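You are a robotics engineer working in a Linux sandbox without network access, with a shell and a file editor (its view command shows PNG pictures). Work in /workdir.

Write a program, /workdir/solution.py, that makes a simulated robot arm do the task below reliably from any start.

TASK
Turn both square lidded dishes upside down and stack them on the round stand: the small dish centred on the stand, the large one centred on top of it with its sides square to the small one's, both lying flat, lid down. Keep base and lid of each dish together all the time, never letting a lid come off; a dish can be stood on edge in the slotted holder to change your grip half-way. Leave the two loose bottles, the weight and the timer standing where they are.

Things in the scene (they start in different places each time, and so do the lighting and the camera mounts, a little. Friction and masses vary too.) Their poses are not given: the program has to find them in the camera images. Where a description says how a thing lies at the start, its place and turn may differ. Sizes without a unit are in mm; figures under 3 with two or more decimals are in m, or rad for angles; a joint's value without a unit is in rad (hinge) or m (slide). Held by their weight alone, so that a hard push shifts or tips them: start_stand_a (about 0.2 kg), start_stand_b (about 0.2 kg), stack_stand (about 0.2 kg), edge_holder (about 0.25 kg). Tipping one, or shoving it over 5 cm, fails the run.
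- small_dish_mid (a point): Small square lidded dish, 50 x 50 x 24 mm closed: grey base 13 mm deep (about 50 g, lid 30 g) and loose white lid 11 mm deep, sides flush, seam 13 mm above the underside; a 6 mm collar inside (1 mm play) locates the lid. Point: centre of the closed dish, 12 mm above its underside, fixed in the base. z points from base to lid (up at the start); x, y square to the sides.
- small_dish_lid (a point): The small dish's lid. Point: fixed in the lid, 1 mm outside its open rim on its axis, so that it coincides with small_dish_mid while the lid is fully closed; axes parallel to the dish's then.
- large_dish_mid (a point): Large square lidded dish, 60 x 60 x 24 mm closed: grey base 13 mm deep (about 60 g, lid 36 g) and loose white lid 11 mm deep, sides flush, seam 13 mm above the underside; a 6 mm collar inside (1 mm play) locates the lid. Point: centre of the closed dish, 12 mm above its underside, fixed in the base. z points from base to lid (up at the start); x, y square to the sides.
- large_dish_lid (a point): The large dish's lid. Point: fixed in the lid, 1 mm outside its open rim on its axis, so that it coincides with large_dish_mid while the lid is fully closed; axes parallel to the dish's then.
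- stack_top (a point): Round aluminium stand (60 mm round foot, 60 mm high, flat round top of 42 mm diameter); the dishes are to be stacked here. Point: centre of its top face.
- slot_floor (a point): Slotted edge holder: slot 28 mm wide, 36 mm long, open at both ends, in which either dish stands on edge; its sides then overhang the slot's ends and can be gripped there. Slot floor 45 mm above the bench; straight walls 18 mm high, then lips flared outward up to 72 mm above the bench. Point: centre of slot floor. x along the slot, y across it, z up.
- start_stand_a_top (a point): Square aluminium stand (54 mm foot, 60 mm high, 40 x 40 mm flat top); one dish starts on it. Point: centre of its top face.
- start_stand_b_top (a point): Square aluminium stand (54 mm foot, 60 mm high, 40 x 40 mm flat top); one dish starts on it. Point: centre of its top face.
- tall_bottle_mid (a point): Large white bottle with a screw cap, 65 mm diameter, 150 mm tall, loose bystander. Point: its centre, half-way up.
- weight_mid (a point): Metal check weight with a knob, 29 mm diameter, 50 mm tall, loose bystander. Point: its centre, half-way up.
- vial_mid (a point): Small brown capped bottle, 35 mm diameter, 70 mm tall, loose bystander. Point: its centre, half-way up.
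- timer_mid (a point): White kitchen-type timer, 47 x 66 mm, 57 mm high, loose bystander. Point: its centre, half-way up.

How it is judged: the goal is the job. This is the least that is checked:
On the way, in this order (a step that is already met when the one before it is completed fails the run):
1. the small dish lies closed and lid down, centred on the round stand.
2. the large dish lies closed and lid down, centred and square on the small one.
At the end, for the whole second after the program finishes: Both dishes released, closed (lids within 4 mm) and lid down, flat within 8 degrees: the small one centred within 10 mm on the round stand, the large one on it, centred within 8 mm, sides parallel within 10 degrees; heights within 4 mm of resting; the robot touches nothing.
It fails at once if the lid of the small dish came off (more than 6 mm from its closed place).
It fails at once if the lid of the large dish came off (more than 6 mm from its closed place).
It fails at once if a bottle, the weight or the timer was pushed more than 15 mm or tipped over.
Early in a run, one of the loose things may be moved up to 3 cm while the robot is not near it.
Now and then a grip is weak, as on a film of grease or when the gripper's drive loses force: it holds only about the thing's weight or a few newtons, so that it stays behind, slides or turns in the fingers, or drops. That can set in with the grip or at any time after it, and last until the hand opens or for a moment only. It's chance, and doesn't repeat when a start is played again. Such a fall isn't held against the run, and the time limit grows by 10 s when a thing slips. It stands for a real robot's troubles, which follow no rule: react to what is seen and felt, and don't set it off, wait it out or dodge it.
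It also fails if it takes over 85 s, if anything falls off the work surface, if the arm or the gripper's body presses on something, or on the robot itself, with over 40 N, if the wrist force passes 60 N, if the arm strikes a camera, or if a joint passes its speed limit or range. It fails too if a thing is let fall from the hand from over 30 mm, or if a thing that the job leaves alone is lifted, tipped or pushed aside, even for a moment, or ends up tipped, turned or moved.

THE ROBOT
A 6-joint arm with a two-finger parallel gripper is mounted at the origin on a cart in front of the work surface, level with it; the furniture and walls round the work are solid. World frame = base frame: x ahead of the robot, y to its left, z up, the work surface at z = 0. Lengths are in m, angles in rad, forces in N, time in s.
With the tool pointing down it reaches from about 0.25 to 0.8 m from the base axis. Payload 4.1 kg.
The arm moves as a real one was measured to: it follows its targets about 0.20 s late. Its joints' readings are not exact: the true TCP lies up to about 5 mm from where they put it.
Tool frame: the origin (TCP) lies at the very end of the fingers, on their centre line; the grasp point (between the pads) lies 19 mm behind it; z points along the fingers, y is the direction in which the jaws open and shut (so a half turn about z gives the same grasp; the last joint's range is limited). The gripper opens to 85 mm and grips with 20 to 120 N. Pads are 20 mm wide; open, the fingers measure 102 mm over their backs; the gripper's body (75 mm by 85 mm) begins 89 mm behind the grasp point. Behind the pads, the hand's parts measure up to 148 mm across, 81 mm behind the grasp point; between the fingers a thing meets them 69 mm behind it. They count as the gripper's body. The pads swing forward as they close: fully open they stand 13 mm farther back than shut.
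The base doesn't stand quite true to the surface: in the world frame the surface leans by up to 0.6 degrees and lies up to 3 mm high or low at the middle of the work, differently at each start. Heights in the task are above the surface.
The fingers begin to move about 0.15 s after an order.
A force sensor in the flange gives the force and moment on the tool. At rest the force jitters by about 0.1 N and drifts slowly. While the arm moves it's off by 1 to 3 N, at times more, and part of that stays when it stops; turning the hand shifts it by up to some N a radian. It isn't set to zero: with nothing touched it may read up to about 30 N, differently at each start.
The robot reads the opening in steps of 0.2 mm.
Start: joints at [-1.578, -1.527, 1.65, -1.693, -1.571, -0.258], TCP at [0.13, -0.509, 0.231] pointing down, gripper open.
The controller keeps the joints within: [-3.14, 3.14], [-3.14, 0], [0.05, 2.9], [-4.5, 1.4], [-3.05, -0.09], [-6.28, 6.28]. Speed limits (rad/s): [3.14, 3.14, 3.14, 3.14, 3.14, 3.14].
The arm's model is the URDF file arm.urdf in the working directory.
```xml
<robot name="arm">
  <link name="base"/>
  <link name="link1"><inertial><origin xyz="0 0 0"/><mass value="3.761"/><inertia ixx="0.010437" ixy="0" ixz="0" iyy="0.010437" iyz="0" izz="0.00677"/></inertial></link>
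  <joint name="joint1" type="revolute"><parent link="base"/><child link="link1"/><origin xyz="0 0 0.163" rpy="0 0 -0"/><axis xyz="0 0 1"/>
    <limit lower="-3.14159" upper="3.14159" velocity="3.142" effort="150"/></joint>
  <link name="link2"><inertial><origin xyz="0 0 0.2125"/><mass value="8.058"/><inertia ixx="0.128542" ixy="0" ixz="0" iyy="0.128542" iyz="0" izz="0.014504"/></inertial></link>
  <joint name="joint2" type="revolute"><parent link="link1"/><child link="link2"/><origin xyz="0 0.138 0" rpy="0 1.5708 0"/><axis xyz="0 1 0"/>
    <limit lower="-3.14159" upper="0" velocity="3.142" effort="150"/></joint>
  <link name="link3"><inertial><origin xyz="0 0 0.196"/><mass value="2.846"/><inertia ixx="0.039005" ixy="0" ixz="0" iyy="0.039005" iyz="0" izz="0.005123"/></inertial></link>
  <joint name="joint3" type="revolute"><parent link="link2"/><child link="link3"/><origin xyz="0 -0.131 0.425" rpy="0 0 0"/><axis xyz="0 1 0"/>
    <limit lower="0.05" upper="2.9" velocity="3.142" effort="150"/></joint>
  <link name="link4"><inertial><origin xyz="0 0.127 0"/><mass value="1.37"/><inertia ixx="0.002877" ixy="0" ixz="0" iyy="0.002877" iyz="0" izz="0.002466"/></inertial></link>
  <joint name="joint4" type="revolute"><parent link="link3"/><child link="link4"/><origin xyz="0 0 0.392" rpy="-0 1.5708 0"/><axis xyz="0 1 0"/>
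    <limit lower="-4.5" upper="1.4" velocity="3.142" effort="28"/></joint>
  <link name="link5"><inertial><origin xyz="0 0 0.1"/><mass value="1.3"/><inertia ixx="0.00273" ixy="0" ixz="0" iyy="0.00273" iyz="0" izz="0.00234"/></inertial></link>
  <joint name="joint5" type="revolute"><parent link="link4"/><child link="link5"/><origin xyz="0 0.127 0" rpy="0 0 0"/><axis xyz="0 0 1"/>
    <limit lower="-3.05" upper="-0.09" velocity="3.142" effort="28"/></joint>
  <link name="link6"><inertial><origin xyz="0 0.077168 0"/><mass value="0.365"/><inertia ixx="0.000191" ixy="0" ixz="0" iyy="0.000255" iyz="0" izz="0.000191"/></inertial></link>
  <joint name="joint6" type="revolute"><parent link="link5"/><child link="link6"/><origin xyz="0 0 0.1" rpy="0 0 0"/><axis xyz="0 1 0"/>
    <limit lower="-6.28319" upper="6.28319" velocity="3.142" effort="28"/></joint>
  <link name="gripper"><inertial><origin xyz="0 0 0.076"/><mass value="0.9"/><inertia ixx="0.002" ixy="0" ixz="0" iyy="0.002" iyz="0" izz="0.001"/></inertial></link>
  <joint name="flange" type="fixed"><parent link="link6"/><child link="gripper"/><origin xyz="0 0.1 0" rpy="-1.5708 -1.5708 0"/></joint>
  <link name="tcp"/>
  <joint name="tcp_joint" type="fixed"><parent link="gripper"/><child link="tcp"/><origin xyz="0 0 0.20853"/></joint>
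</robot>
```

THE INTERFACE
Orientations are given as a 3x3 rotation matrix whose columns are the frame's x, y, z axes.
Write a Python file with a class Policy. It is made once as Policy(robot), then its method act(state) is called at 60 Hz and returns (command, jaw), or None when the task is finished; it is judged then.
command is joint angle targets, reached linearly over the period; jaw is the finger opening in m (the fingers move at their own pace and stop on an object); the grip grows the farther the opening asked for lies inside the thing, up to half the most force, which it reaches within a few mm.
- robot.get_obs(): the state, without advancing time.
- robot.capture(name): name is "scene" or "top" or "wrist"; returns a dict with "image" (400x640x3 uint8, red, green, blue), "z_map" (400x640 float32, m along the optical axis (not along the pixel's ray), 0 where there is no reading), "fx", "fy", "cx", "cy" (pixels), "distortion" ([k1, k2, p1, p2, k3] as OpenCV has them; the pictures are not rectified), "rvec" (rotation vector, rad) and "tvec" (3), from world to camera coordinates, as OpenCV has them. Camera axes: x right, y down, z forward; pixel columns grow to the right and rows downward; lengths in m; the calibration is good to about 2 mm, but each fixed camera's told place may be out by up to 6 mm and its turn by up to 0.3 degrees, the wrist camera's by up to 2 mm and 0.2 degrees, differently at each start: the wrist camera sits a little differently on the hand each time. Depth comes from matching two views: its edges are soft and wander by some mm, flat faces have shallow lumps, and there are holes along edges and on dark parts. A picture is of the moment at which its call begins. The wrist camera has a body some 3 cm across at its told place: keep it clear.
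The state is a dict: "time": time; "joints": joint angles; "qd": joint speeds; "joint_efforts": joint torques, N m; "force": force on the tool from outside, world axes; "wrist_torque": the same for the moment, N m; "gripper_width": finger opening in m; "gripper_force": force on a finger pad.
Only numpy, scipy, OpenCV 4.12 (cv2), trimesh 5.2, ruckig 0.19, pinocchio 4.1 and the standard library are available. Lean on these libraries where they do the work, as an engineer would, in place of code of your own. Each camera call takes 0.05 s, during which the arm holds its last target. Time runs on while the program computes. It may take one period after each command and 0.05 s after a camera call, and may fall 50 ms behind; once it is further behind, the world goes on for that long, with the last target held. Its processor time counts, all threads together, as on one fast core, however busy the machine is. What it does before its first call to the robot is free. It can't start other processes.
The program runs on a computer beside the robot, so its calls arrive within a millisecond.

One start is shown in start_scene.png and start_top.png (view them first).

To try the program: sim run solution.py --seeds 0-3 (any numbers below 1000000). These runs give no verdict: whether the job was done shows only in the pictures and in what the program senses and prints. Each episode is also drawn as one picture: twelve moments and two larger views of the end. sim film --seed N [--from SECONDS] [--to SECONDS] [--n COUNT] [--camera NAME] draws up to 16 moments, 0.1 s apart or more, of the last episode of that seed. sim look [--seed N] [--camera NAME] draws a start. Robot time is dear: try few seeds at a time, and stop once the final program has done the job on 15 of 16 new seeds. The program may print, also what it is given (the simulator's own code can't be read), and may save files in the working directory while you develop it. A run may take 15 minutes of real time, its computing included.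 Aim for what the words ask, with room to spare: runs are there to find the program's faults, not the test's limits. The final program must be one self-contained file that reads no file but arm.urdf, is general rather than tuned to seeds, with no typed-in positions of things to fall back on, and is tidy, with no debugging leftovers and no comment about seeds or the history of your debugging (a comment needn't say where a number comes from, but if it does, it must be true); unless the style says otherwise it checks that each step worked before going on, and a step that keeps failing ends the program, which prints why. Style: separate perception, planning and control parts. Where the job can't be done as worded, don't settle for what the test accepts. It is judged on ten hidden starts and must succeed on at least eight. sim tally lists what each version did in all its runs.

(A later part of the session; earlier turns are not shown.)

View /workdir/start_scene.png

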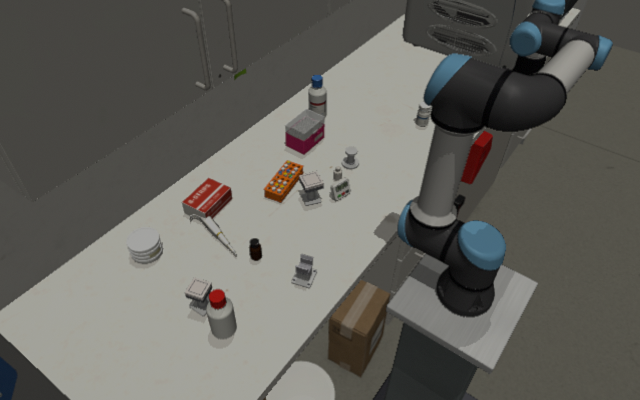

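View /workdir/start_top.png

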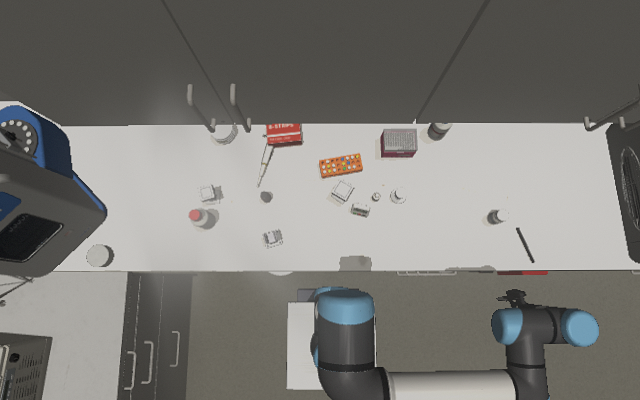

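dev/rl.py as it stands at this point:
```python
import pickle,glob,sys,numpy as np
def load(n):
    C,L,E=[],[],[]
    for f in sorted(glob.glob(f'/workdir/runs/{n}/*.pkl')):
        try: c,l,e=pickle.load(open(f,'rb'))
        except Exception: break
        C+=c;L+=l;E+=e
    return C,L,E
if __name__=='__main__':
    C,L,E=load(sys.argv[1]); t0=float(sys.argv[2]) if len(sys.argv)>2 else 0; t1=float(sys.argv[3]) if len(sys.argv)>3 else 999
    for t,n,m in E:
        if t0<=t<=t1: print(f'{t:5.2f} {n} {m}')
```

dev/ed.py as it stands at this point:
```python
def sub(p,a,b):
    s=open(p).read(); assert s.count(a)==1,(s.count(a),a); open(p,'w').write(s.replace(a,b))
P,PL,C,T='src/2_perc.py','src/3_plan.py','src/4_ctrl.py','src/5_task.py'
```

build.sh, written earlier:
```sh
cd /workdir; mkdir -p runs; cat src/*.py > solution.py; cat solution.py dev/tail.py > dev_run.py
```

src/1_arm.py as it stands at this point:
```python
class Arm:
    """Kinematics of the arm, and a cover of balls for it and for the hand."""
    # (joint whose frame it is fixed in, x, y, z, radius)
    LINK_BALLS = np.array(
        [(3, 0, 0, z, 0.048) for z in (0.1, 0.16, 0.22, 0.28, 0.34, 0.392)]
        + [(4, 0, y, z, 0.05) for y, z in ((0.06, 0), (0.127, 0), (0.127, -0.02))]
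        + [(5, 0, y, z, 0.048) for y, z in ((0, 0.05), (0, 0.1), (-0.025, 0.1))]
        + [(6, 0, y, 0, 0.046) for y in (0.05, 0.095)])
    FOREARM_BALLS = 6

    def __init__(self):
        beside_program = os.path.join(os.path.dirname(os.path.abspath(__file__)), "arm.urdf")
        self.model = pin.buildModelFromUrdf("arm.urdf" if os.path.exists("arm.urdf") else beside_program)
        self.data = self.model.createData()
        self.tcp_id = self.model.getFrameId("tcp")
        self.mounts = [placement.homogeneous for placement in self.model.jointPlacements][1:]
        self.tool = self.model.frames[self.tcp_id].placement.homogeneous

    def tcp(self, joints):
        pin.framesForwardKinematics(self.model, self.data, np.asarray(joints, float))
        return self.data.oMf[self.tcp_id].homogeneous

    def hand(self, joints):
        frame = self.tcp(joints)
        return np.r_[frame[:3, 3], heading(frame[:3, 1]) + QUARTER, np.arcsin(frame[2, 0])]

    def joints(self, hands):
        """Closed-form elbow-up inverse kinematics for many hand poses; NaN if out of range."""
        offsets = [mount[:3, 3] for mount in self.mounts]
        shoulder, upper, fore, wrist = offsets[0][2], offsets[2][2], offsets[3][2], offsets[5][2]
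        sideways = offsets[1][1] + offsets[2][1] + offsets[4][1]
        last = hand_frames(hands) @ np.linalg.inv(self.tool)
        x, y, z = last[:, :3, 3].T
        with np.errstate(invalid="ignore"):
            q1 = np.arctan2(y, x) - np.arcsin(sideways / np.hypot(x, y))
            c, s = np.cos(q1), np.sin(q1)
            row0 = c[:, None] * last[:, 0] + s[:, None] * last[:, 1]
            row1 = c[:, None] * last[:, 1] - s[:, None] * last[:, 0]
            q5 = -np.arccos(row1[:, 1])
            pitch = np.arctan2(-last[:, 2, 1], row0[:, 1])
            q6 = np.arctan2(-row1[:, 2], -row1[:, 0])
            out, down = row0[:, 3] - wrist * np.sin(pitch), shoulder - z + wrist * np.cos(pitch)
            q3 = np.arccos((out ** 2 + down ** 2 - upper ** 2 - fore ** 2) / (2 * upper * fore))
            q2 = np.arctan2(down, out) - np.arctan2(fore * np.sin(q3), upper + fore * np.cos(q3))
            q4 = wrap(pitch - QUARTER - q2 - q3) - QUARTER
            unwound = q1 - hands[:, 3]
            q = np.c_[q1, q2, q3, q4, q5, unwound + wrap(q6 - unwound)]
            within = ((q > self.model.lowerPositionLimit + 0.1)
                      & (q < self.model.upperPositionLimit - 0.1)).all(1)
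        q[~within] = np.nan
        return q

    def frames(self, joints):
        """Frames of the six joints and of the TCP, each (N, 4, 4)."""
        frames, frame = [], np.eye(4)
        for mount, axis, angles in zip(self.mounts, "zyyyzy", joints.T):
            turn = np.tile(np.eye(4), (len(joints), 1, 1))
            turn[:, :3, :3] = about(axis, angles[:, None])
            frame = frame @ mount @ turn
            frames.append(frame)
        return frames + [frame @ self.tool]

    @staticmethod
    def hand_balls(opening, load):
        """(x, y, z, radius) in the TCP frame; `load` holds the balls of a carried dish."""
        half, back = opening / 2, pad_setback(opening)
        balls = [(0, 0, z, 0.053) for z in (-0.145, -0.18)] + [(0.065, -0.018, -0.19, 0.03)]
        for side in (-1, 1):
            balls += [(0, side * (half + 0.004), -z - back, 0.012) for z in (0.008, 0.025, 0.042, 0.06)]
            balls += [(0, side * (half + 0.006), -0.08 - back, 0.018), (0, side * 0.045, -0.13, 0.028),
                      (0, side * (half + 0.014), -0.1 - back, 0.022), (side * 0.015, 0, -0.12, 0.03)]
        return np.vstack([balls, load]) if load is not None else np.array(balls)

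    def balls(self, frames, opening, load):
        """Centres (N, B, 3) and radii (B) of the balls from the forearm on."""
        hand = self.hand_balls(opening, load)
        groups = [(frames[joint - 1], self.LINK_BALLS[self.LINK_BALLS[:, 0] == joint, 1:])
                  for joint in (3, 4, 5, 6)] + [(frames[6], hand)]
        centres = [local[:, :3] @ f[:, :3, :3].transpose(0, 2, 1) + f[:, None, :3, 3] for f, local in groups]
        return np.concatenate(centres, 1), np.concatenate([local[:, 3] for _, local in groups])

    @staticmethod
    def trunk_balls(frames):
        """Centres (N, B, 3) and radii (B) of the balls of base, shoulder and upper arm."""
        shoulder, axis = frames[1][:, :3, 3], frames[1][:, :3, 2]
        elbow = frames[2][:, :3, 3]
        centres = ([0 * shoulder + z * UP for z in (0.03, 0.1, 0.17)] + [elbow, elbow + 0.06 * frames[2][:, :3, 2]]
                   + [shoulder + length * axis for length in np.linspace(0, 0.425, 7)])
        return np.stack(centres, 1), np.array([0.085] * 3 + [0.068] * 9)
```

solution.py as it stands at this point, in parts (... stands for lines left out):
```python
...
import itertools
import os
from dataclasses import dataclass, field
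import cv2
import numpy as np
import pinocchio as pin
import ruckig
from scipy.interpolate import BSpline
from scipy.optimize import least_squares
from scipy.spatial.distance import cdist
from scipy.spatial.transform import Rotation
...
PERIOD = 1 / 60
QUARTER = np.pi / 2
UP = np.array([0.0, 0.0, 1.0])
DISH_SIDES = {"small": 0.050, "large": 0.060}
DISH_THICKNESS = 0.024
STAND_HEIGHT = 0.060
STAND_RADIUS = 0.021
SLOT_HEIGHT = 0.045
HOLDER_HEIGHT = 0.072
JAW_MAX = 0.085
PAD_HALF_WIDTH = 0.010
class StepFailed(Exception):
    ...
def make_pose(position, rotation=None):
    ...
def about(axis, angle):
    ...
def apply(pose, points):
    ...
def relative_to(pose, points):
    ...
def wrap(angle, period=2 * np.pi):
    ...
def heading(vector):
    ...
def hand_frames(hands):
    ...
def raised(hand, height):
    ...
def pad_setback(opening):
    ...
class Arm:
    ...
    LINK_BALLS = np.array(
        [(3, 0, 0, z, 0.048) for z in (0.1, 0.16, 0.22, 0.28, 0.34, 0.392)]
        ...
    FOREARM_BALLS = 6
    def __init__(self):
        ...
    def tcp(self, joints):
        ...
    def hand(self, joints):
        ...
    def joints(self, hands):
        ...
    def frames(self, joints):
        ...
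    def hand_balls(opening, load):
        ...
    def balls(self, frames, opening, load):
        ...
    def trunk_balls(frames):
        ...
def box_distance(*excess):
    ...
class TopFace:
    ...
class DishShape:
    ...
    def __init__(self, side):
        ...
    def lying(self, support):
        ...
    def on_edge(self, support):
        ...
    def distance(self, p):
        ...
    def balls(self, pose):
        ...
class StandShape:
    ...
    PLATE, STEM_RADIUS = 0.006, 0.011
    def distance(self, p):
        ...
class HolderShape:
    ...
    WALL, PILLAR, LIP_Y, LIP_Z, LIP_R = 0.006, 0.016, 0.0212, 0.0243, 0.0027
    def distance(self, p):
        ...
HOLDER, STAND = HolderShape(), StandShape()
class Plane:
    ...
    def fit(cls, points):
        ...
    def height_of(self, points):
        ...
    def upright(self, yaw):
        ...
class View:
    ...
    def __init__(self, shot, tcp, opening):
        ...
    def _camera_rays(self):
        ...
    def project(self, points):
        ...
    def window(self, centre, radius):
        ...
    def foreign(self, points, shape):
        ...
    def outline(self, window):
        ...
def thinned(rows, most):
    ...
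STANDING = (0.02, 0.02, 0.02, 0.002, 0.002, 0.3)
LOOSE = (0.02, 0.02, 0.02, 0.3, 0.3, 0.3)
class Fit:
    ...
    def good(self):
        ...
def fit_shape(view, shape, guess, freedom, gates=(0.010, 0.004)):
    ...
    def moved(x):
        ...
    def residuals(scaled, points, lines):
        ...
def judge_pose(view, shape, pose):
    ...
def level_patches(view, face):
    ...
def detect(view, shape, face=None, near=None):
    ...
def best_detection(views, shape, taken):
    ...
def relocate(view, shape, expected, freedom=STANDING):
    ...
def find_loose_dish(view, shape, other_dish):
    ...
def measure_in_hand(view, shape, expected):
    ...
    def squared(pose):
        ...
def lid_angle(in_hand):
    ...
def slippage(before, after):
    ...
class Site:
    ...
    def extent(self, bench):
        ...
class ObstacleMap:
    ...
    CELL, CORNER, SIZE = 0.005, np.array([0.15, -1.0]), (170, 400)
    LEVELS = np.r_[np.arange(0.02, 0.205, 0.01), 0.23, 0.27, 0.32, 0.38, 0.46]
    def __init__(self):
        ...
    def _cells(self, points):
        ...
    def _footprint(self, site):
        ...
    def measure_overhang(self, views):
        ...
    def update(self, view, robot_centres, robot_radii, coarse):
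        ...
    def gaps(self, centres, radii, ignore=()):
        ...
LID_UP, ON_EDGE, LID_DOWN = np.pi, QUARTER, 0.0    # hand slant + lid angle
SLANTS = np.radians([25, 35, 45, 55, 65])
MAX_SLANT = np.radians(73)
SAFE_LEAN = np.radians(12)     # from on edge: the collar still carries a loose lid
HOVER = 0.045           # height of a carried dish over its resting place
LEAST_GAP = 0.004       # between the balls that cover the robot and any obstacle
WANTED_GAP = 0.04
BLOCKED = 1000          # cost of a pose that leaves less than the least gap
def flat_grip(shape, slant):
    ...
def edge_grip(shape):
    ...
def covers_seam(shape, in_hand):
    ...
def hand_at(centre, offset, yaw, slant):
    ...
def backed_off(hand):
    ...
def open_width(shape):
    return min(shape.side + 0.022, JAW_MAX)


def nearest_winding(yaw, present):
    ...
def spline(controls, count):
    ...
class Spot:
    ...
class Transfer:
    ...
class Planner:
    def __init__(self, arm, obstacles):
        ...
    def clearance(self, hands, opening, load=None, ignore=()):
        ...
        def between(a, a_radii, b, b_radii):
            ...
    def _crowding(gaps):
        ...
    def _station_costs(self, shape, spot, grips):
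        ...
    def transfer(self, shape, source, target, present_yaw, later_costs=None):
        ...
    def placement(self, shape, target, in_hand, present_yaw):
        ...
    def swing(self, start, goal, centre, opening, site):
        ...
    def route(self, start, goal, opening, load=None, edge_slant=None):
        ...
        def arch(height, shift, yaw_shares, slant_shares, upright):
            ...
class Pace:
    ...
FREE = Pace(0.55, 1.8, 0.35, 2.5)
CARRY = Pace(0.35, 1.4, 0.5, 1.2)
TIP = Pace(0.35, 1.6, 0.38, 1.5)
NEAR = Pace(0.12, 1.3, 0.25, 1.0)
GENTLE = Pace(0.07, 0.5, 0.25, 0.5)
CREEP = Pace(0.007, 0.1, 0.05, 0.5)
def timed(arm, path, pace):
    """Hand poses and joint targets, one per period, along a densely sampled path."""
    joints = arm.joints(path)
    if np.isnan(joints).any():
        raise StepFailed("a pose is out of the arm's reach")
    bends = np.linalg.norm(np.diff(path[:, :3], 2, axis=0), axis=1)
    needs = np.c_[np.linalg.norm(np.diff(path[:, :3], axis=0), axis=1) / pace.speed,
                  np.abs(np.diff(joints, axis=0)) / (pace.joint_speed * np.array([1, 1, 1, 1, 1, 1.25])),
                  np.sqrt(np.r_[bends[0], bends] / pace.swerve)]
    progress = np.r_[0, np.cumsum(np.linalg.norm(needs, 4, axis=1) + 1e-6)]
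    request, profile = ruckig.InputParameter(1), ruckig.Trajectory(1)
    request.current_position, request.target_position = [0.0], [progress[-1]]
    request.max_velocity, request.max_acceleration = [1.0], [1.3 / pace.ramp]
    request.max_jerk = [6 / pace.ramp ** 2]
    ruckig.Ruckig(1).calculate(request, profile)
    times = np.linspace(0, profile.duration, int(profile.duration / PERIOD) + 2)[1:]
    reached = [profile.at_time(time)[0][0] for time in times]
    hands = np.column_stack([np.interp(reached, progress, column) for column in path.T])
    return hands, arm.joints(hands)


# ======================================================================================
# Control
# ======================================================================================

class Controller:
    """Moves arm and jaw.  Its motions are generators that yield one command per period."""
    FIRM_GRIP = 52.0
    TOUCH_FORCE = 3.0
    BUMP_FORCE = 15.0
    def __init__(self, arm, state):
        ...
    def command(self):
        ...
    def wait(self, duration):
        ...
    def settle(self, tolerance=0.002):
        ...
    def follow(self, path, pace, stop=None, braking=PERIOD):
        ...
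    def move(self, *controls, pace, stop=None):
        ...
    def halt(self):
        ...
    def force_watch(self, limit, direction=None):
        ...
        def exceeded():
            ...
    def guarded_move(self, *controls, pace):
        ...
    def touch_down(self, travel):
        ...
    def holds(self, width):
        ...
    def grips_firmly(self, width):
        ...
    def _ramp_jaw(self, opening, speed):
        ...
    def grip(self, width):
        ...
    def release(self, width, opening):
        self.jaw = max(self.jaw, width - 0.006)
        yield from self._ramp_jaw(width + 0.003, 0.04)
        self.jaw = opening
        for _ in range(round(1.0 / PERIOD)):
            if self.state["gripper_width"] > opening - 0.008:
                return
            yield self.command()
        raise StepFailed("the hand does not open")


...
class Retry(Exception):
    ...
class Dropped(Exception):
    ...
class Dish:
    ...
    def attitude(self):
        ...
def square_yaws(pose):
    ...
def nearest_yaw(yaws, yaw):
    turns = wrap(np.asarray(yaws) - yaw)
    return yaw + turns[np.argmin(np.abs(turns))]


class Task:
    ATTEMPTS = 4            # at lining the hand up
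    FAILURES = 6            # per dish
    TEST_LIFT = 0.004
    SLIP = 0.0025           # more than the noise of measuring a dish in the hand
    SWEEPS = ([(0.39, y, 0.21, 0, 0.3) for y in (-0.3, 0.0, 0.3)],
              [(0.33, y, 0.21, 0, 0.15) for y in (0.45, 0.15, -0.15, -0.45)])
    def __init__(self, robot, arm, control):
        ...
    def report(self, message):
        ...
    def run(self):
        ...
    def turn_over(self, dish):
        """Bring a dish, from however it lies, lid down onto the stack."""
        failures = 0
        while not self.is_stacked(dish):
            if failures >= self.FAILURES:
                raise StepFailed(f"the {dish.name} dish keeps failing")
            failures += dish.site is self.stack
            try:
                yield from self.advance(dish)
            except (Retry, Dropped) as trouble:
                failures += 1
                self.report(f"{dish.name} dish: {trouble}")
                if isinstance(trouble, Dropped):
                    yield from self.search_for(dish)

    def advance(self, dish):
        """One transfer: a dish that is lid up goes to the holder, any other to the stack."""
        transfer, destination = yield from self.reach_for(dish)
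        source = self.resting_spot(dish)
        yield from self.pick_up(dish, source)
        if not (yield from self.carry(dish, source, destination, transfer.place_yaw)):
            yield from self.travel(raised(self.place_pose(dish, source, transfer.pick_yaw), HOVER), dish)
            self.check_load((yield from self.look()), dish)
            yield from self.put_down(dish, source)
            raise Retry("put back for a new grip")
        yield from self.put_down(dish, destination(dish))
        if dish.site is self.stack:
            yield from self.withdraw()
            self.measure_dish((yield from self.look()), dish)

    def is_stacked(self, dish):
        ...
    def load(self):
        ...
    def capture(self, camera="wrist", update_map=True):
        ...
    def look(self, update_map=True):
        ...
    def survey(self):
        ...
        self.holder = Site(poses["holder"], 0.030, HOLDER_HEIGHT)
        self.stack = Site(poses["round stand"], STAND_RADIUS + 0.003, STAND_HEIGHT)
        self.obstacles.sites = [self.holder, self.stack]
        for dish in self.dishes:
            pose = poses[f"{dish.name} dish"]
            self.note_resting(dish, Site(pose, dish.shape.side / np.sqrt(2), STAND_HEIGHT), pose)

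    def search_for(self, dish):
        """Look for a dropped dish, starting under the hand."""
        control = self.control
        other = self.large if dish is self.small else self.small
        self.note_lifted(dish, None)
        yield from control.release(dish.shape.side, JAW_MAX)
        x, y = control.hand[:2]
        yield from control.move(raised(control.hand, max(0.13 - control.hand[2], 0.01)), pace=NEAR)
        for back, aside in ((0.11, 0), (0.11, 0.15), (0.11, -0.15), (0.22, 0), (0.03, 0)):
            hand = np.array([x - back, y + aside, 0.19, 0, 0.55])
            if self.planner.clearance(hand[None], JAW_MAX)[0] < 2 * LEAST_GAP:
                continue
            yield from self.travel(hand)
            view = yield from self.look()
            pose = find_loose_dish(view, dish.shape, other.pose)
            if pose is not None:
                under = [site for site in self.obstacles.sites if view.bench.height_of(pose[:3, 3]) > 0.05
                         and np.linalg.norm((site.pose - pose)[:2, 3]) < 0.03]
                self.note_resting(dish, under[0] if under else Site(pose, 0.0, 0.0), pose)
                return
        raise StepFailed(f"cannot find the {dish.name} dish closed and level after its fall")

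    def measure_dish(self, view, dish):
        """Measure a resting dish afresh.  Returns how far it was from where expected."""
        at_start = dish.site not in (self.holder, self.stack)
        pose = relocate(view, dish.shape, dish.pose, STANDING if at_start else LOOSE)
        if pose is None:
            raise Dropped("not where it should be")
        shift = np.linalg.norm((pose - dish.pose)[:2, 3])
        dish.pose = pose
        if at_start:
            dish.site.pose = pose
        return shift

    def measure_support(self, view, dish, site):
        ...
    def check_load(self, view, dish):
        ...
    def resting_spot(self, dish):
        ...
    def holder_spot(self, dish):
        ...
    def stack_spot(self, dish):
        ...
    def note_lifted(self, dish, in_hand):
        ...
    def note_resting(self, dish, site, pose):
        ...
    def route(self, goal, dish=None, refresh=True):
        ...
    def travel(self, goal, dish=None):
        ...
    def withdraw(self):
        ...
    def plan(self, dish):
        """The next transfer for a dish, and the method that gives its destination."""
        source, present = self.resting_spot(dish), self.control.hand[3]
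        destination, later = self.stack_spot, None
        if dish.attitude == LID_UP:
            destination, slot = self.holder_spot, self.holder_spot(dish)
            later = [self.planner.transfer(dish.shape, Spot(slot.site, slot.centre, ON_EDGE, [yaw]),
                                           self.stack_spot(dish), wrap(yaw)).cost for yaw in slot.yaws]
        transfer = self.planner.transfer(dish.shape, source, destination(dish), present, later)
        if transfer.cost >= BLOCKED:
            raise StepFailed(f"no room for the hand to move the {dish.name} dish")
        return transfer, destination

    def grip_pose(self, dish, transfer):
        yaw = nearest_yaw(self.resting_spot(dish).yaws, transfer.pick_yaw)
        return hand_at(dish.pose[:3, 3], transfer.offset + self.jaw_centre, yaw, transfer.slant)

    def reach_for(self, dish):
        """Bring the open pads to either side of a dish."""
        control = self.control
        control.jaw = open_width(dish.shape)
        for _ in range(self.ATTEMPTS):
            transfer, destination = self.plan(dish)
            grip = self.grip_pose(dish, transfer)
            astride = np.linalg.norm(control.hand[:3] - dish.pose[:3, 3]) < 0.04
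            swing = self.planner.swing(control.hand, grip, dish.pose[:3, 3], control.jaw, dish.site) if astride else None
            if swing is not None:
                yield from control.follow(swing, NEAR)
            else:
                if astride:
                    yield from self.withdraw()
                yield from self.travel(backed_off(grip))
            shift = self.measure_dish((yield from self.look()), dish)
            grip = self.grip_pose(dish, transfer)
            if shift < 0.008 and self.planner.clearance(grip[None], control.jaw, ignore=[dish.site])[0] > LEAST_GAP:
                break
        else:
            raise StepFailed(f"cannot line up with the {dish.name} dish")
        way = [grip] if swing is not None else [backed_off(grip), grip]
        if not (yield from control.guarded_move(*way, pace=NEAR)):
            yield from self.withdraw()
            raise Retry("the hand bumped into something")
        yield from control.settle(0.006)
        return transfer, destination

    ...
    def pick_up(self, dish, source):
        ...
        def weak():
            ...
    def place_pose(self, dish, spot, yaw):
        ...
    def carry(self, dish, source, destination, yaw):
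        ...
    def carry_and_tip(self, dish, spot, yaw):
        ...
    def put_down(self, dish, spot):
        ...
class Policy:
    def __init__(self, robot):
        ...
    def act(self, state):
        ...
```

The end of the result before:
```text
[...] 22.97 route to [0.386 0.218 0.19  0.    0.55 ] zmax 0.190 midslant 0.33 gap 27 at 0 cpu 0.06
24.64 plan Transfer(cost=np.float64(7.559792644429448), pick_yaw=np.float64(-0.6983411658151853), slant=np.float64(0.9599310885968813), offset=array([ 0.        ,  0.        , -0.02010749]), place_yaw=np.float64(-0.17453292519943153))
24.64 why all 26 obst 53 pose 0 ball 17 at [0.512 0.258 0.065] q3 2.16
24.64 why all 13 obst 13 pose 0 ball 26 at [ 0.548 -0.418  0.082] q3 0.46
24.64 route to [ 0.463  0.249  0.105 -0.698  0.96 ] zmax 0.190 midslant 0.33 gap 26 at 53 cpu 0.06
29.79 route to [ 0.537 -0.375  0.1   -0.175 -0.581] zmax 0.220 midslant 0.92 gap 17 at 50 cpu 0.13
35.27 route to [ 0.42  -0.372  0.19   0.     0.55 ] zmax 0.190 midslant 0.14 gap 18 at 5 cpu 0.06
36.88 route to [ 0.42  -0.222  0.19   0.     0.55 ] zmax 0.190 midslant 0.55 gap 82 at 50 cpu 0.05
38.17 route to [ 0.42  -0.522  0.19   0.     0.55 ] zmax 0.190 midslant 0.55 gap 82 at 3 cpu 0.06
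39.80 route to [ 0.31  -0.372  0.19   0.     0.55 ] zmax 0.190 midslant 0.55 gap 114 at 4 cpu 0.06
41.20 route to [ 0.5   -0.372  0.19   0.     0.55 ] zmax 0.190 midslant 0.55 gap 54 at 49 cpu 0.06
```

```bash
cd /workdir; sim film --seed 4 --from 33.3 --to 37 --n 12 --camera wrist; python3 dev/rl.py 9 48 58 | grep -v why;python3 dev/rl.py 10 18 30 | grep -v why
```

View /workdir/pics/film_17_6.png

```text
picture: /workdir/pics/part_1_4.png
48.21 fit_shape DishShape 0.06 p [391.2 339.8  76.5] d [ 0.2  0.  -0.1] rot [-0.6  0.4 -0.3] ag 1.00 seen 0.99
48.21 measure_in_hand [ -5.9   1.2 -13.9] 134.1
49.04 fit_shape DishShape 0.06 p [388.  341.3  73.6] d [ -3.1   1.5 -10.1] rot [-0.6  0.   0.1] ag 1.00 seen 0.98
49.04 measure_in_hand [-15.6   0.8  -9.2] 134.3
49.52 fit_shape DishShape 0.06 p [390.1 340.2  73.5] d [ 0.3 -0.6 -0.8] rot [-0.   1.3  0.6] ag 1.00 seen 0.97
49.52 measure_in_hand [-15.8   1.3  -8.4] 133.1
50.06 plan Transfer(cost=np.float64(9.647180431536972), pick_yaw=np.float64(1.2307720653557976), slant=np.float64(0.7853981633974483), offset=array([-0.00681802, -0.        , -0.01543382]), place_yaw=np.float64(1.2556806722160396))
50.89 route to [0.381 0.319 0.124 1.231 0.785] zmax 0.134 midslant 0.79 gap 42 at 0 cpu 0.06
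53.08 fit_shape DishShape 0.06 p [391.1 340.7  75.1] d [0.9 0.5 1.6] rot [-0.  -0.   0.4] ag 1.00 seen 1.00
55.01 fit_shape DishShape 0.06 p [391.6 341.5  75.1] d [0.5 0.8 0. ] rot [-0.1 -0.5  0.8] ag 1.00 seen 0.96
55.01 measure_in_hand [ -6.8   1.3 -14.6] 135.2
55.61 fit_shape DishShape 0.06 p [391.1 341.2  78.1] d [-0.2 -0.  -0.2] rot [-0.3 -0.5  0.8] ag 1.00 seen 0.97
55.61 measure_in_hand [ -7.    1.1 -14.5] 135.1
56.52 route to [ 0.501  0.037  0.107  1.256 -0.787] zmax 0.137 midslant -0.75 gap 23 at 53 cpu 0.13
19.08 plan Transfer(cost=np.float64(7.509123250305832), pick_yaw=np.float64(-0.7409565959782265), slant=np.float64(0.9599310885968813), offset=array([ 0.        ,  0.        , -0.02010749]), place_yaw=np.float64(-0.17453292519943364))
19.12 fit_shape DishShape 0.05 p [483.7 228.7  68.9] d [0.3 0.1 0.1] rot [-0.3  0.2  0.3] ag 1.00 seen 0.93
20.12 fit_shape DishShape 0.05 p [484.4 228.2  68.9] d [ 0.6 -0.5  0. ] rot [ 0.2 -0.5  0.1] ag 1.00 seen 0.94
20.12 measure_in_hand [  0.1   0.7 -19.3] 34.2
20.67 fit_shape DishShape 0.05 p [484.3 228.2  72.1] d [ 0.1 -0.   0. ] rot [ 0.1 -0.6  0.5] ag 1.00 seen 0.94
20.67 measure_in_hand [  0.2   0.6 -19.3] 34.5
22.97 route to [0.386 0.218 0.19  0.    0.55 ] zmax 0.190 midslant 0.33 gap 27 at 0 cpu 0.06
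24.64 fit_shape DishShape 0.05 p [685.9 236.3   7.5] d [ -1.9 -12.2   0.7] rot [-0.3 -1.2  0.3] ag 0.66 seen 0.96
24.64 fit_shape DishShape 0.05 p [484.1 229.7  67.2] d [1.9 0.2 0.1] rot [-0.1  0.2 -0. ] ag 1.00 seen 0.98
24.64 fit_shape DishShape 0.05 p [473.5 235.4  67. ] d [-8.7  6.  -0.1] rot [-0.9 -1.1  0. ] ag 0.50 seen 0.92
24.64 plan Transfer(cost=np.float64(7.559792644429448), pick_yaw=np.float64(-0.6983411658151853), slant=np.float64(0.9599310885968813), offset=array([ 0.        ,  0.        , -0.02010749]), place_yaw=np.float64(-0.17453292519943153))
24.64 route to [ 0.463  0.249  0.105 -0.698  0.96 ] zmax 0.190 midslant 0.33 gap 26 at 53 cpu 0.06
26.46 fit_shape DishShape 0.05 p [484.2 228.1  68.4] d [ 0.2 -1.5  1.2] rot [ 0.2  0.9 -1. ] ag 1.00 seen 0.91
28.34 fit_shape DishShape 0.05 p [485.  227.5  68.9] d [ 0.7 -0.6  0.4] rot [ 0.6 -0.1  0.2] ag 1.00 seen 0.93
28.34 measure_in_hand [  0.6   0.8 -19.4] 33.1
28.89 fit_shape DishShape 0.05 p [484.9 227.6  72. ] d [ 0.2  0.1 -0. ] rot [ 0.5 -0.6  0.3] ag 1.00 seen 0.96
28.89 measure_in_hand [  0.6   0.6 -19.4] 33.3
29.79 route to [ 0.537 -0.375  0.1   -0.175 -0.581] zmax 0.220 midslant 0.92 gap 17 at 50 cpu 0.13
```

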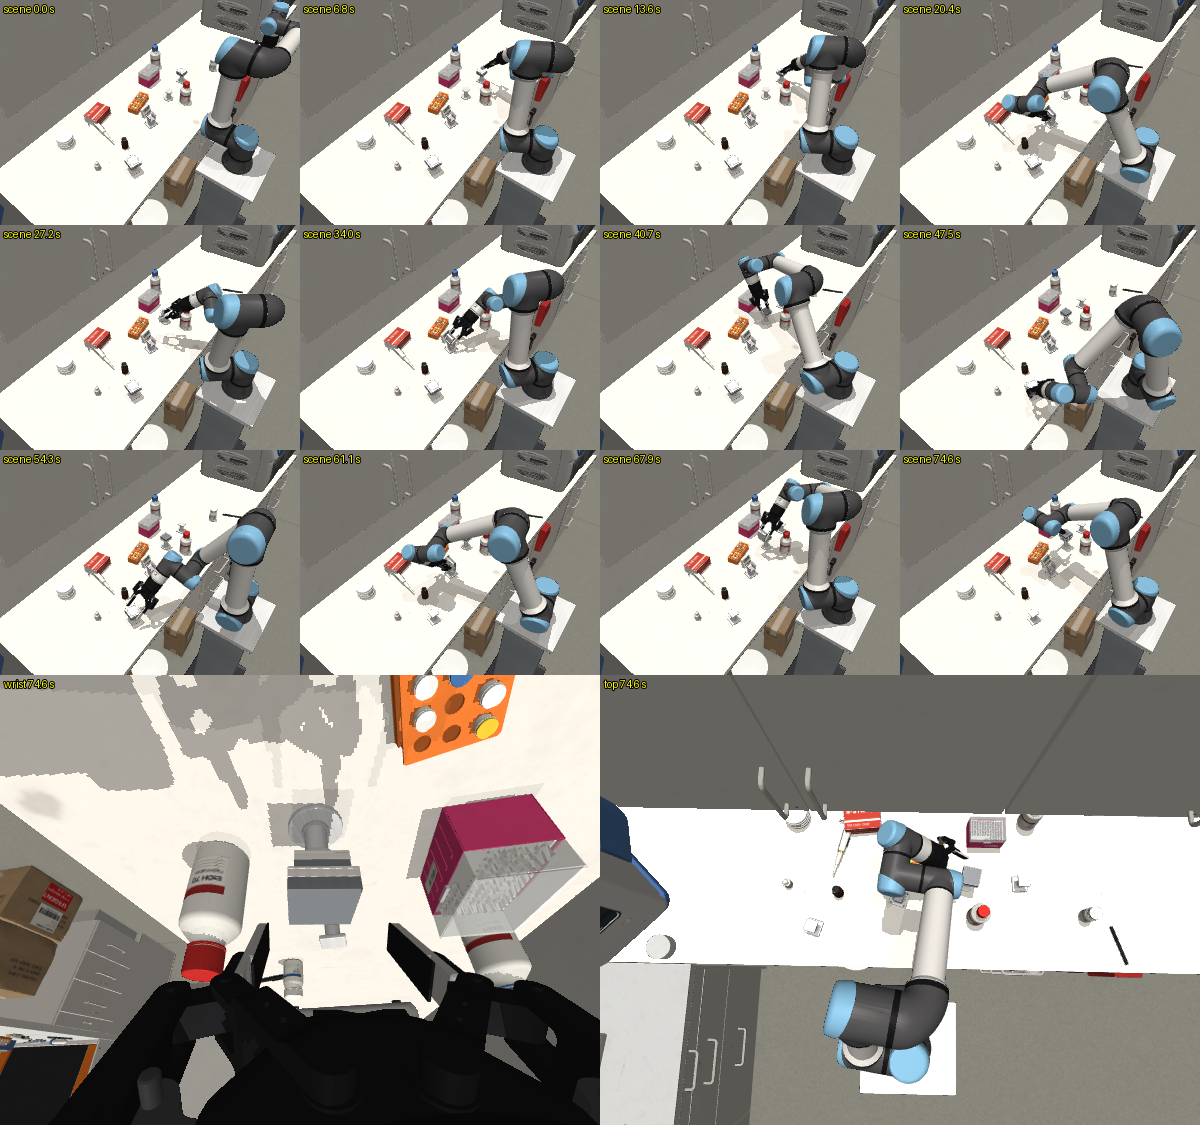

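View /workdir/pics/part_1_4.png

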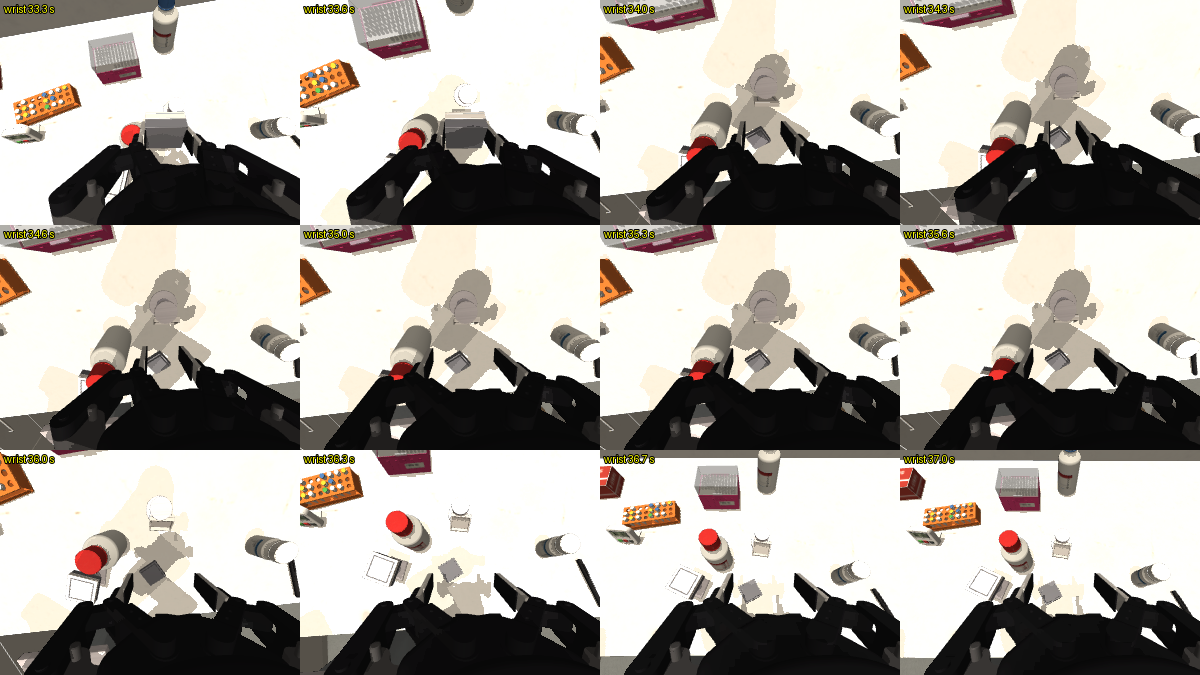

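```bash
cd /workdir; cat >> dev/ed.py <<'E'
def between(p,a,b,new):
    s=open(p).read(); i=s.index(a); j=s.index(b,i) if b else len(s); open(p,'w').write(s[:i]+new+s[j:])
E
python3 - <<'E'
import sys; sys.path.insert(0,'dev')
from ed import *
sub(PL,"return min(shape.side + 0.022, JAW_MAX)","return shape.side + 0.016")
sub(C,"> opening - 0.008","> opening - 0.005")
sub(C,"FIRM_GRIP = 52.0","FIRM_GRIP = 54.0")
sub('src/1_arm.py',"side * (half + 0.004), -z - back, 0.012)","side * (half + 0.002), -z - back, 0.012)")
between(T,"        failures = 0\n","    def advance",'''        for _ in range(self.TRANSFERS):
            try:
                yield from self.advance(dish)
            except Retry as trouble:
                self.report(f"{dish.name} dish: {trouble}")
            except Dropped as trouble:
                self.report(f"{dish.name} dish: {trouble}")
                yield from self.search_for(dish)
            if self.is_stacked(dish):
                return
        raise StepFailed(f"moving the {dish.name} dish keeps failing")

''')
sub(T,"FAILURES = 6            # per dish","TRANSFERS = 9           # tried per dish; two are needed if all goes well")
between(T,"    def search_for","    def measure_dish",'''    def look_at(self, x, y):
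        """A view of a place on the bench from above and behind, or None if there is no room."""
        for back in (0.15, 0.1):
            hand = np.array([x - back, y, 0.19, 0, 0.55])
            if self.planner.clearance(hand[None], JAW_MAX)[0] > 2 * LEAST_GAP:
                yield from self.travel(hand)
                return (yield from self.look())
        return None

    def look_again(self, dish):
        """Measure afresh everything that a dish's way depends on; any of it may have moved."""
        for site in dict.fromkeys((dish.site, self.holder, self.stack)):
            view = yield from self.look_at(*site.pose[:2, 3])
            if view is not None and site is dish.site:
                self.measure_dish(view, dish)
            elif view is not None:
                self.measure_support(view, dish, site)

    def search_for(self, dish):
        """Look for a dropped dish, starting under the hand."""
        control = self.control
        other = self.large if dish is self.small else self.small
        self.note_lifted(dish, None)
        yield from control.release(dish.shape.side, JAW_MAX)
        x, y = control.hand[:2]
        yield from control.move(raised(control.hand, max(0.13 - control.hand[2], 0.01)), pace=NEAR)
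        for dx, dy in ((0, 0), (-0.11, 0), (0, 0.15), (0, -0.15), (0.1, 0)):
            view = yield from self.look_at(x + dx, y + dy)
            pose = None if view is None else find_loose_dish(view, dish.shape, other.pose)
            if pose is not None:
                under = [site for site in self.obstacles.sites if view.bench.height_of(pose[:3, 3]) > 0.05
                         and np.linalg.norm((site.pose - pose)[:2, 3]) < 0.03]
                self.note_resting(dish, under[0] if under else Site(pose, 0.0, 0.0), pose)
                return
        raise StepFailed(f"cannot find the {dish.name} dish closed and level after its fall")

''')
sub(T,'''        transfer = self.planner.transfer(dish.shape, source, destination(dish), present, later)
        if transfer.cost >= BLOCKED:
            raise StepFailed(f"no room for the hand to move the {dish.name} dish")
        return transfer, destination
''','''        return self.planner.transfer(dish.shape, source, destination(dish), present, later), destination
''')
between(T,"    def reach_for","            shift = self.measure_dish",'''    def is_astride(self, dish):
        """Whether the dish is between the fingers."""
        local = relative_to(hand_frames(self.control.hand), dish.pose[:3, 3])
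        return np.linalg.norm(local) < 0.06 and local[2] < 0.02

    def reach_for(self, dish):
        """Bring the open pads to either side of a dish."""
        control = self.control
        control.jaw = open_width(dish.shape)
        for _ in range(self.ATTEMPTS):
            transfer, destination = self.plan(dish)
            swing = None
            if self.is_astride(dish):
                if transfer.cost < BLOCKED:
                    swing = self.planner.swing(control.hand, self.grip_pose(dish, transfer), dish.pose[:3, 3],
                                               control.jaw, dish.site)
                if swing is None:
                    yield from self.withdraw()
            if transfer.cost >= BLOCKED:
                self.report(f"{dish.name} dish: no room for the hand, looking again")
                yield from self.look_again(dish)
                transfer, destination = self.plan(dish)
                if transfer.cost >= BLOCKED:
                    raise StepFailed(f"no room for the hand to move the {dish.name} dish")
            if swing is not None:
                yield from control.follow(swing, NEAR)
            else:
                yield from self.travel(backed_off(self.grip_pose(dish, transfer)))
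''')
E
sh dev/build.sh
cat dev_run.py - > dev_c.py <<'E'
_adv=Task.advance; _done=[]
def _advance(s,d):
    if d is s.small and not _done:
        _done.append(1)
        t,_=yield from s.reach_for(d); src=s.resting_spot(d); yield from s.pick_up(d,src)
        best=None
        for x in np.arange(.4,.6,.02):
            for y in np.arange(-.4,.4,.03):
                c=np.array([x,y,0.]); c[2]=-s.obstacles.bench.height_of(c)+.013
                sp=Spot(Site(make_pose(c),0.,0.),c,LID_UP,[t.pick_yaw]); h=s.place_pose(d,sp,t.pick_yaw)
                g=s.planner.clearance(h[None],.07,s.load())[0]
                if best is None or g>best[0]: best=g,sp,h
        _,sp,h=best
        yield from s.travel(raised(h,HOVER),d); v=yield from s.look(); sp.centre[2]-=v.bench.height_of(sp.centre)-.012
        yield from s.put_down(d,sp); yield from s.withdraw(); raise Dropped('TEST on bench')
    yield from _adv(s,d)
Task.advance=_advance
_sv=Task.survey
def _survey(s):
    yield from _sv(s); s.holder.pose=s.holder.pose@make_pose([.03,0,0]); s.obstacles._distances=None; print('TEST holder estimate shifted')
Task.survey=_survey
E
sim run dev_c.py --seeds 7;  python3 dev/rl.py 11 4 40| grep -v measure_in | cut -c1-170
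```

```text
seed 7: ran (62.06 s, 1.31 s of it while the program computed)
  peaks (forces smoothed over 0.04 s; joint_speed as a share of its limit): {'wrist_N': 11.92, 'joint_speed': 0.62}
  printed:
    log 11
    TEST holder estimate shifted
      4.3 s  small dish: no room for the hand, looking again
     17.1 s  small dish: the grip did not hold
     36.5 s  small dish on the stack: 0.8 mm off centre, +0.3 mm in height, tilt 0.5 deg, twist +0.0 deg
     60.7 s  large dish on the stack: 0.6 mm off centre, +0.3 mm in height, tilt 0.2 deg, twist +0.5 deg
     60.7 s  both dishes are stacked
seed 7 drawn, picture: /workdir/pics/film_19_7.png
1 run
 4.33 fit_shape DishShape 0.06 p [ 507.9 -165.9   70.3] d [1.6 1.4 0. ] rot [-0.   0.  -1.3] ag 1.00 seen 1.00
 4.33 fit_shape DishShape 0.06 p [ 507.  -167.3   67.5] d [ 1.3 -0.2  0.1] rot [-0.   0.1 -0.6] ag 1.00 seen 1.00
 4.33 fit_shape DishShape 0.05 p [ 534.5 -293.1   68.2] d [ 1. -0. -0.] rot [-0.  -0.   0.4] ag 1.00 seen 1.00
 4.33 fit_shape DishShape 0.05 p [ 534.  -293.7   65.5] d [ 0.9 -1.   0. ] rot [ 0.  -0.   0.2] ag 1.00 seen 1.00
 4.33 fit_shape HolderShape  p [413.4  98.8  44.3] d [ 0.1 -2.7 -0.2] rot [-0.2  0.1 -0.4] ag 1.00 seen 1.00
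 4.33 fit_shape HolderShape  p [410.4  97.6  44.6] d [-3.  -3.8  0.1] rot [-0.1 -0.   0.1] ag 0.58 seen 0.89
 4.33 fit_shape StandShape  p [444.  427.8  63.9] d [0.5 0.7 0.1] rot [-0.2 -0.   0.2] ag 0.97 seen 1.00
 4.33 fit_shape StandShape  p [429.2 418.8  60.7] d [0.1 0.5 0. ] rot [-0.6  0.   0.9] ag 1.00 seen 1.00
 4.33 plan Transfer(cost=np.float64(2030.3998783469515), pick_yaw=np.float64(1.2997873272808693), slant=np.float64(1.1344640137963142), offset=array([-0.00592161, -0.    
 4.33 why all 71 obst 71 pose 0 ball 17 at [ 0.502 -0.279  0.073] q3 1.09
 4.33 why all -2 obst -2 pose 0 ball 25 at [0.409 0.094 0.065] q3 2.08
 4.33 route to [ 0.384 -0.293  0.19   0.     0.55 ] zmax 0.210 midslant 0.43 gap 45 at 46 cpu 0.05
 6.93 fit_shape DishShape 0.05 p [ 534.4 -293.5   68.7] d [-0.1 -0.4  0.4] rot [-0.  -0.  -0.3] ag 1.00 seen 1.00
 6.93 route to [0.343 0.099 0.19  0.    0.55 ] zmax 0.220 midslant 0.24 gap 47 at 0 cpu 0.06
 8.97 fit_shape HolderShape  p [413.6  98.3  42.7] d [-29.8  -0.3  -1.4] rot [0.  0.  0.5] ag 1.00 seen 1.00
 8.97 route to [0.279 0.419 0.19  0.    0.55 ] zmax 0.190 midslant 0.55 gap 47 at 0 cpu 0.05
10.82 fit_shape StandShape  p [429.5 417.4  59.3] d [ 0.3 -1.4 -1.4] rot [ 0.   0.  -0.6] ag 0.97 seen 1.00
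10.82 plan Transfer(cost=np.float64(0.5579103656685035), pick_yaw=np.float64(1.2953396091502256), slant=np.float64(0.7853981633974483), offset=array([-0.00681802, -0.    
10.82 why all 74 obst 74 pose 0 ball 17 at [ 0.502 -0.28   0.074] q3 1.29
10.82 why all 45 obst 98 pose 0 ball 30 at [0.458 0.185 0.145] q3 1.89
10.82 route to [ 0.528 -0.317  0.121  1.295  0.785] zmax 0.211 midslant 0.67 gap 47 at 41 cpu 0.06
14.22 fit_shape DishShape 0.05 p [ 534.8 -296.1   69.3] d [ 0.4 -2.7  0.6] rot [ 0.   0.  -0.9] ag 1.00 seen 1.00
16.02 fit_shape DishShape 0.05 p [ 535.2 -295.2   69.3] d [0.4 0.9 0. ] rot [ 0.1 -0.2 -0.6] ag 1.00 seen 0.98
16.10 fit_shape DishShape 0.05 p [ 535.1 -295.5   69.4] d [ 0.  -0.4  0.4] rot [-0.3  0.2  0.1] ag 1.00 seen 1.00
16.55 fit_shape DishShape 0.05 p [ 534.8 -295.8   69.7] d [0.  0.2 0. ] rot [ 0.3  0.  -0. ] ag 1.00 seen 1.00
17.05 plan Transfer(cost=np.float64(0.1781343845461904), pick_yaw=np.float64(1.2807982710653265), slant=np.float64(0.7853981633974483), offset=array([-0.00681802, -0.    
17.05 why all 67 obst 67 pose 0 ball 17 at [ 0.502 -0.282  0.075] q3 1.30
17.05 why all 45 obst 98 pose 0 ball 30 at [0.458 0.185 0.145] q3 1.89
17.49 fit_shape DishShape 0.05 p [ 534.5 -296.3   69.3] d [-0.4 -0.5 -0.3] rot [ 0.1 -0.  -0.1] ag 1.00 seen 1.00
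18.36 fit_shape DishShape 0.05 p [ 534.9 -296.    69.3] d [ 0.5  0.3 -0.1] rot [ 0.3 -0.4 -0.3] ag 1.00 seen 0.99
18.89 fit_shape DishShape 0.05 p [ 534.8 -295.8   72.3] d [ 0.1  0.1 -0. ] rot [ 0.1 -0.2 -0.1] ag 1.00 seen 0.98
19.79 route to [ 0.414  0.094  0.099  1.574 -0.803] zmax 0.129 midslant -0.76 gap 20 at 53 cpu 0.12
22.82 fit_shape DishShape 0.05 p [413.7  97.8 113.3] d [-0.1  0.1  0.1] rot [-0.2  0.5  0.2] ag 1.00 seen 0.98
22.82 fit_shape HolderShape  p [414.   95.5  45.3] d [ 0.4 -2.8  2.5] rot [-0.1  0.1  0.2] ag 1.00 seen 0.97
24.02 fit_shape DishShape 0.05 p [414.2  95.3  73.7] d [ 0.1  0.  -0.1] rot [0.2 0.1 0.1] ag 1.00 seen 0.74
25.26 plan Transfer(cost=np.float64(0.003254329286423463), pick_yaw=np.float64(1.5747483860817062), slant=np.float64(0.7853981633974483), offset=array([ 0.        ,  0.  
25.26 why all 102 obst 102 pose 0 ball 31 at [0.462 0.034 0.131] q3 2.12
25.26 why all 53 obst 53 pose 0 ball 32 at [0.429 0.499 0.131] q3 0.92
27.18 fit_shape DishShape 0.05 p [415.4  96.1  70.5] d [1.1 0.8 0.8] rot [-0.2 -0.1 -0.2] ag 1.00 seen 0.96
28.07 fit_shape DishShape 0.05 p [415.7  96.8  70.5] d [ 0.2  0.7 -0. ] rot [ 0.  -0.2 -0. ] ag 1.00 seen 0.98
28.66 fit_shape DishShape 0.05 p [415.5  96.6  73.8] d [ 0.1 -0.1 -0.1] rot [-0.8  0.   0.3] ag 1.00 seen 0.97
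29.56 route to [ 0.429  0.404  0.102  1.571 -0.771] zmax 0.131 midslant 0.75 gap 24 at 0 cpu 0.12
31.09 fit_shape DishShape 0.05 p [424.6 286.1 145.4] d [-0.2 -0.  -0. ] rot [ 0.3 -0.3  0.1] ag 1.00 seen 1.00
33.02 fit_shape DishShape 0.05 p [429.7 417.5 116.1] d [ 0.4  0.1 -0.2] rot [0.1 0.4 0.1] ag 1.00 seen 1.00
33.02 fit_shape StandShape  p [431.9 418.3  62.6] d [2.4 1.  3.3] rot [ 1.  -0.   0.6] ag 0.94 seen 1.00
34.17 fit_shape DishShape 0.05 p [431.9 418.3  78.4] d [ 0.1 -0.1  0.1] rot [-0.1  0.6 -0.1] ag 1.00 seen 1.00
36.48 fit_shape DishShape 0.05 p [431.3 418.9  74.9] d [-0.7  0.6  0. ] rot [-0.3  0.2  0. ] ag 1.00 seen 1.00
36.48 plan Transfer(cost=np.float64(1.7757625758009414), pick_yaw=np.float64(3.3428400151314914), slant=np.float64(0.7853981633974483), offset=array([-0.00681802, -0.    
36.48 why all 35 obst 59 pose 0 ball 17 at [ 0.512 -0.207  0.074] q3 1.05
36.48 why all 44 obst 100 pose 0 ball 31 at [0.466 0.167 0.137] q3 1.89
36.48 route to [ 0.53  -0.163  0.118  3.343  0.785] zmax 0.118 midslant 0.01 gap 37 at 53 cpu 0.05
39.48 fit_shape DishShape 0.06 p [ 508.8 -167.6   69.7] d [ 1.9 -0.3  2.2] rot [ 0.  -0.1  0.7] ag 1.00 seen 1.00
```

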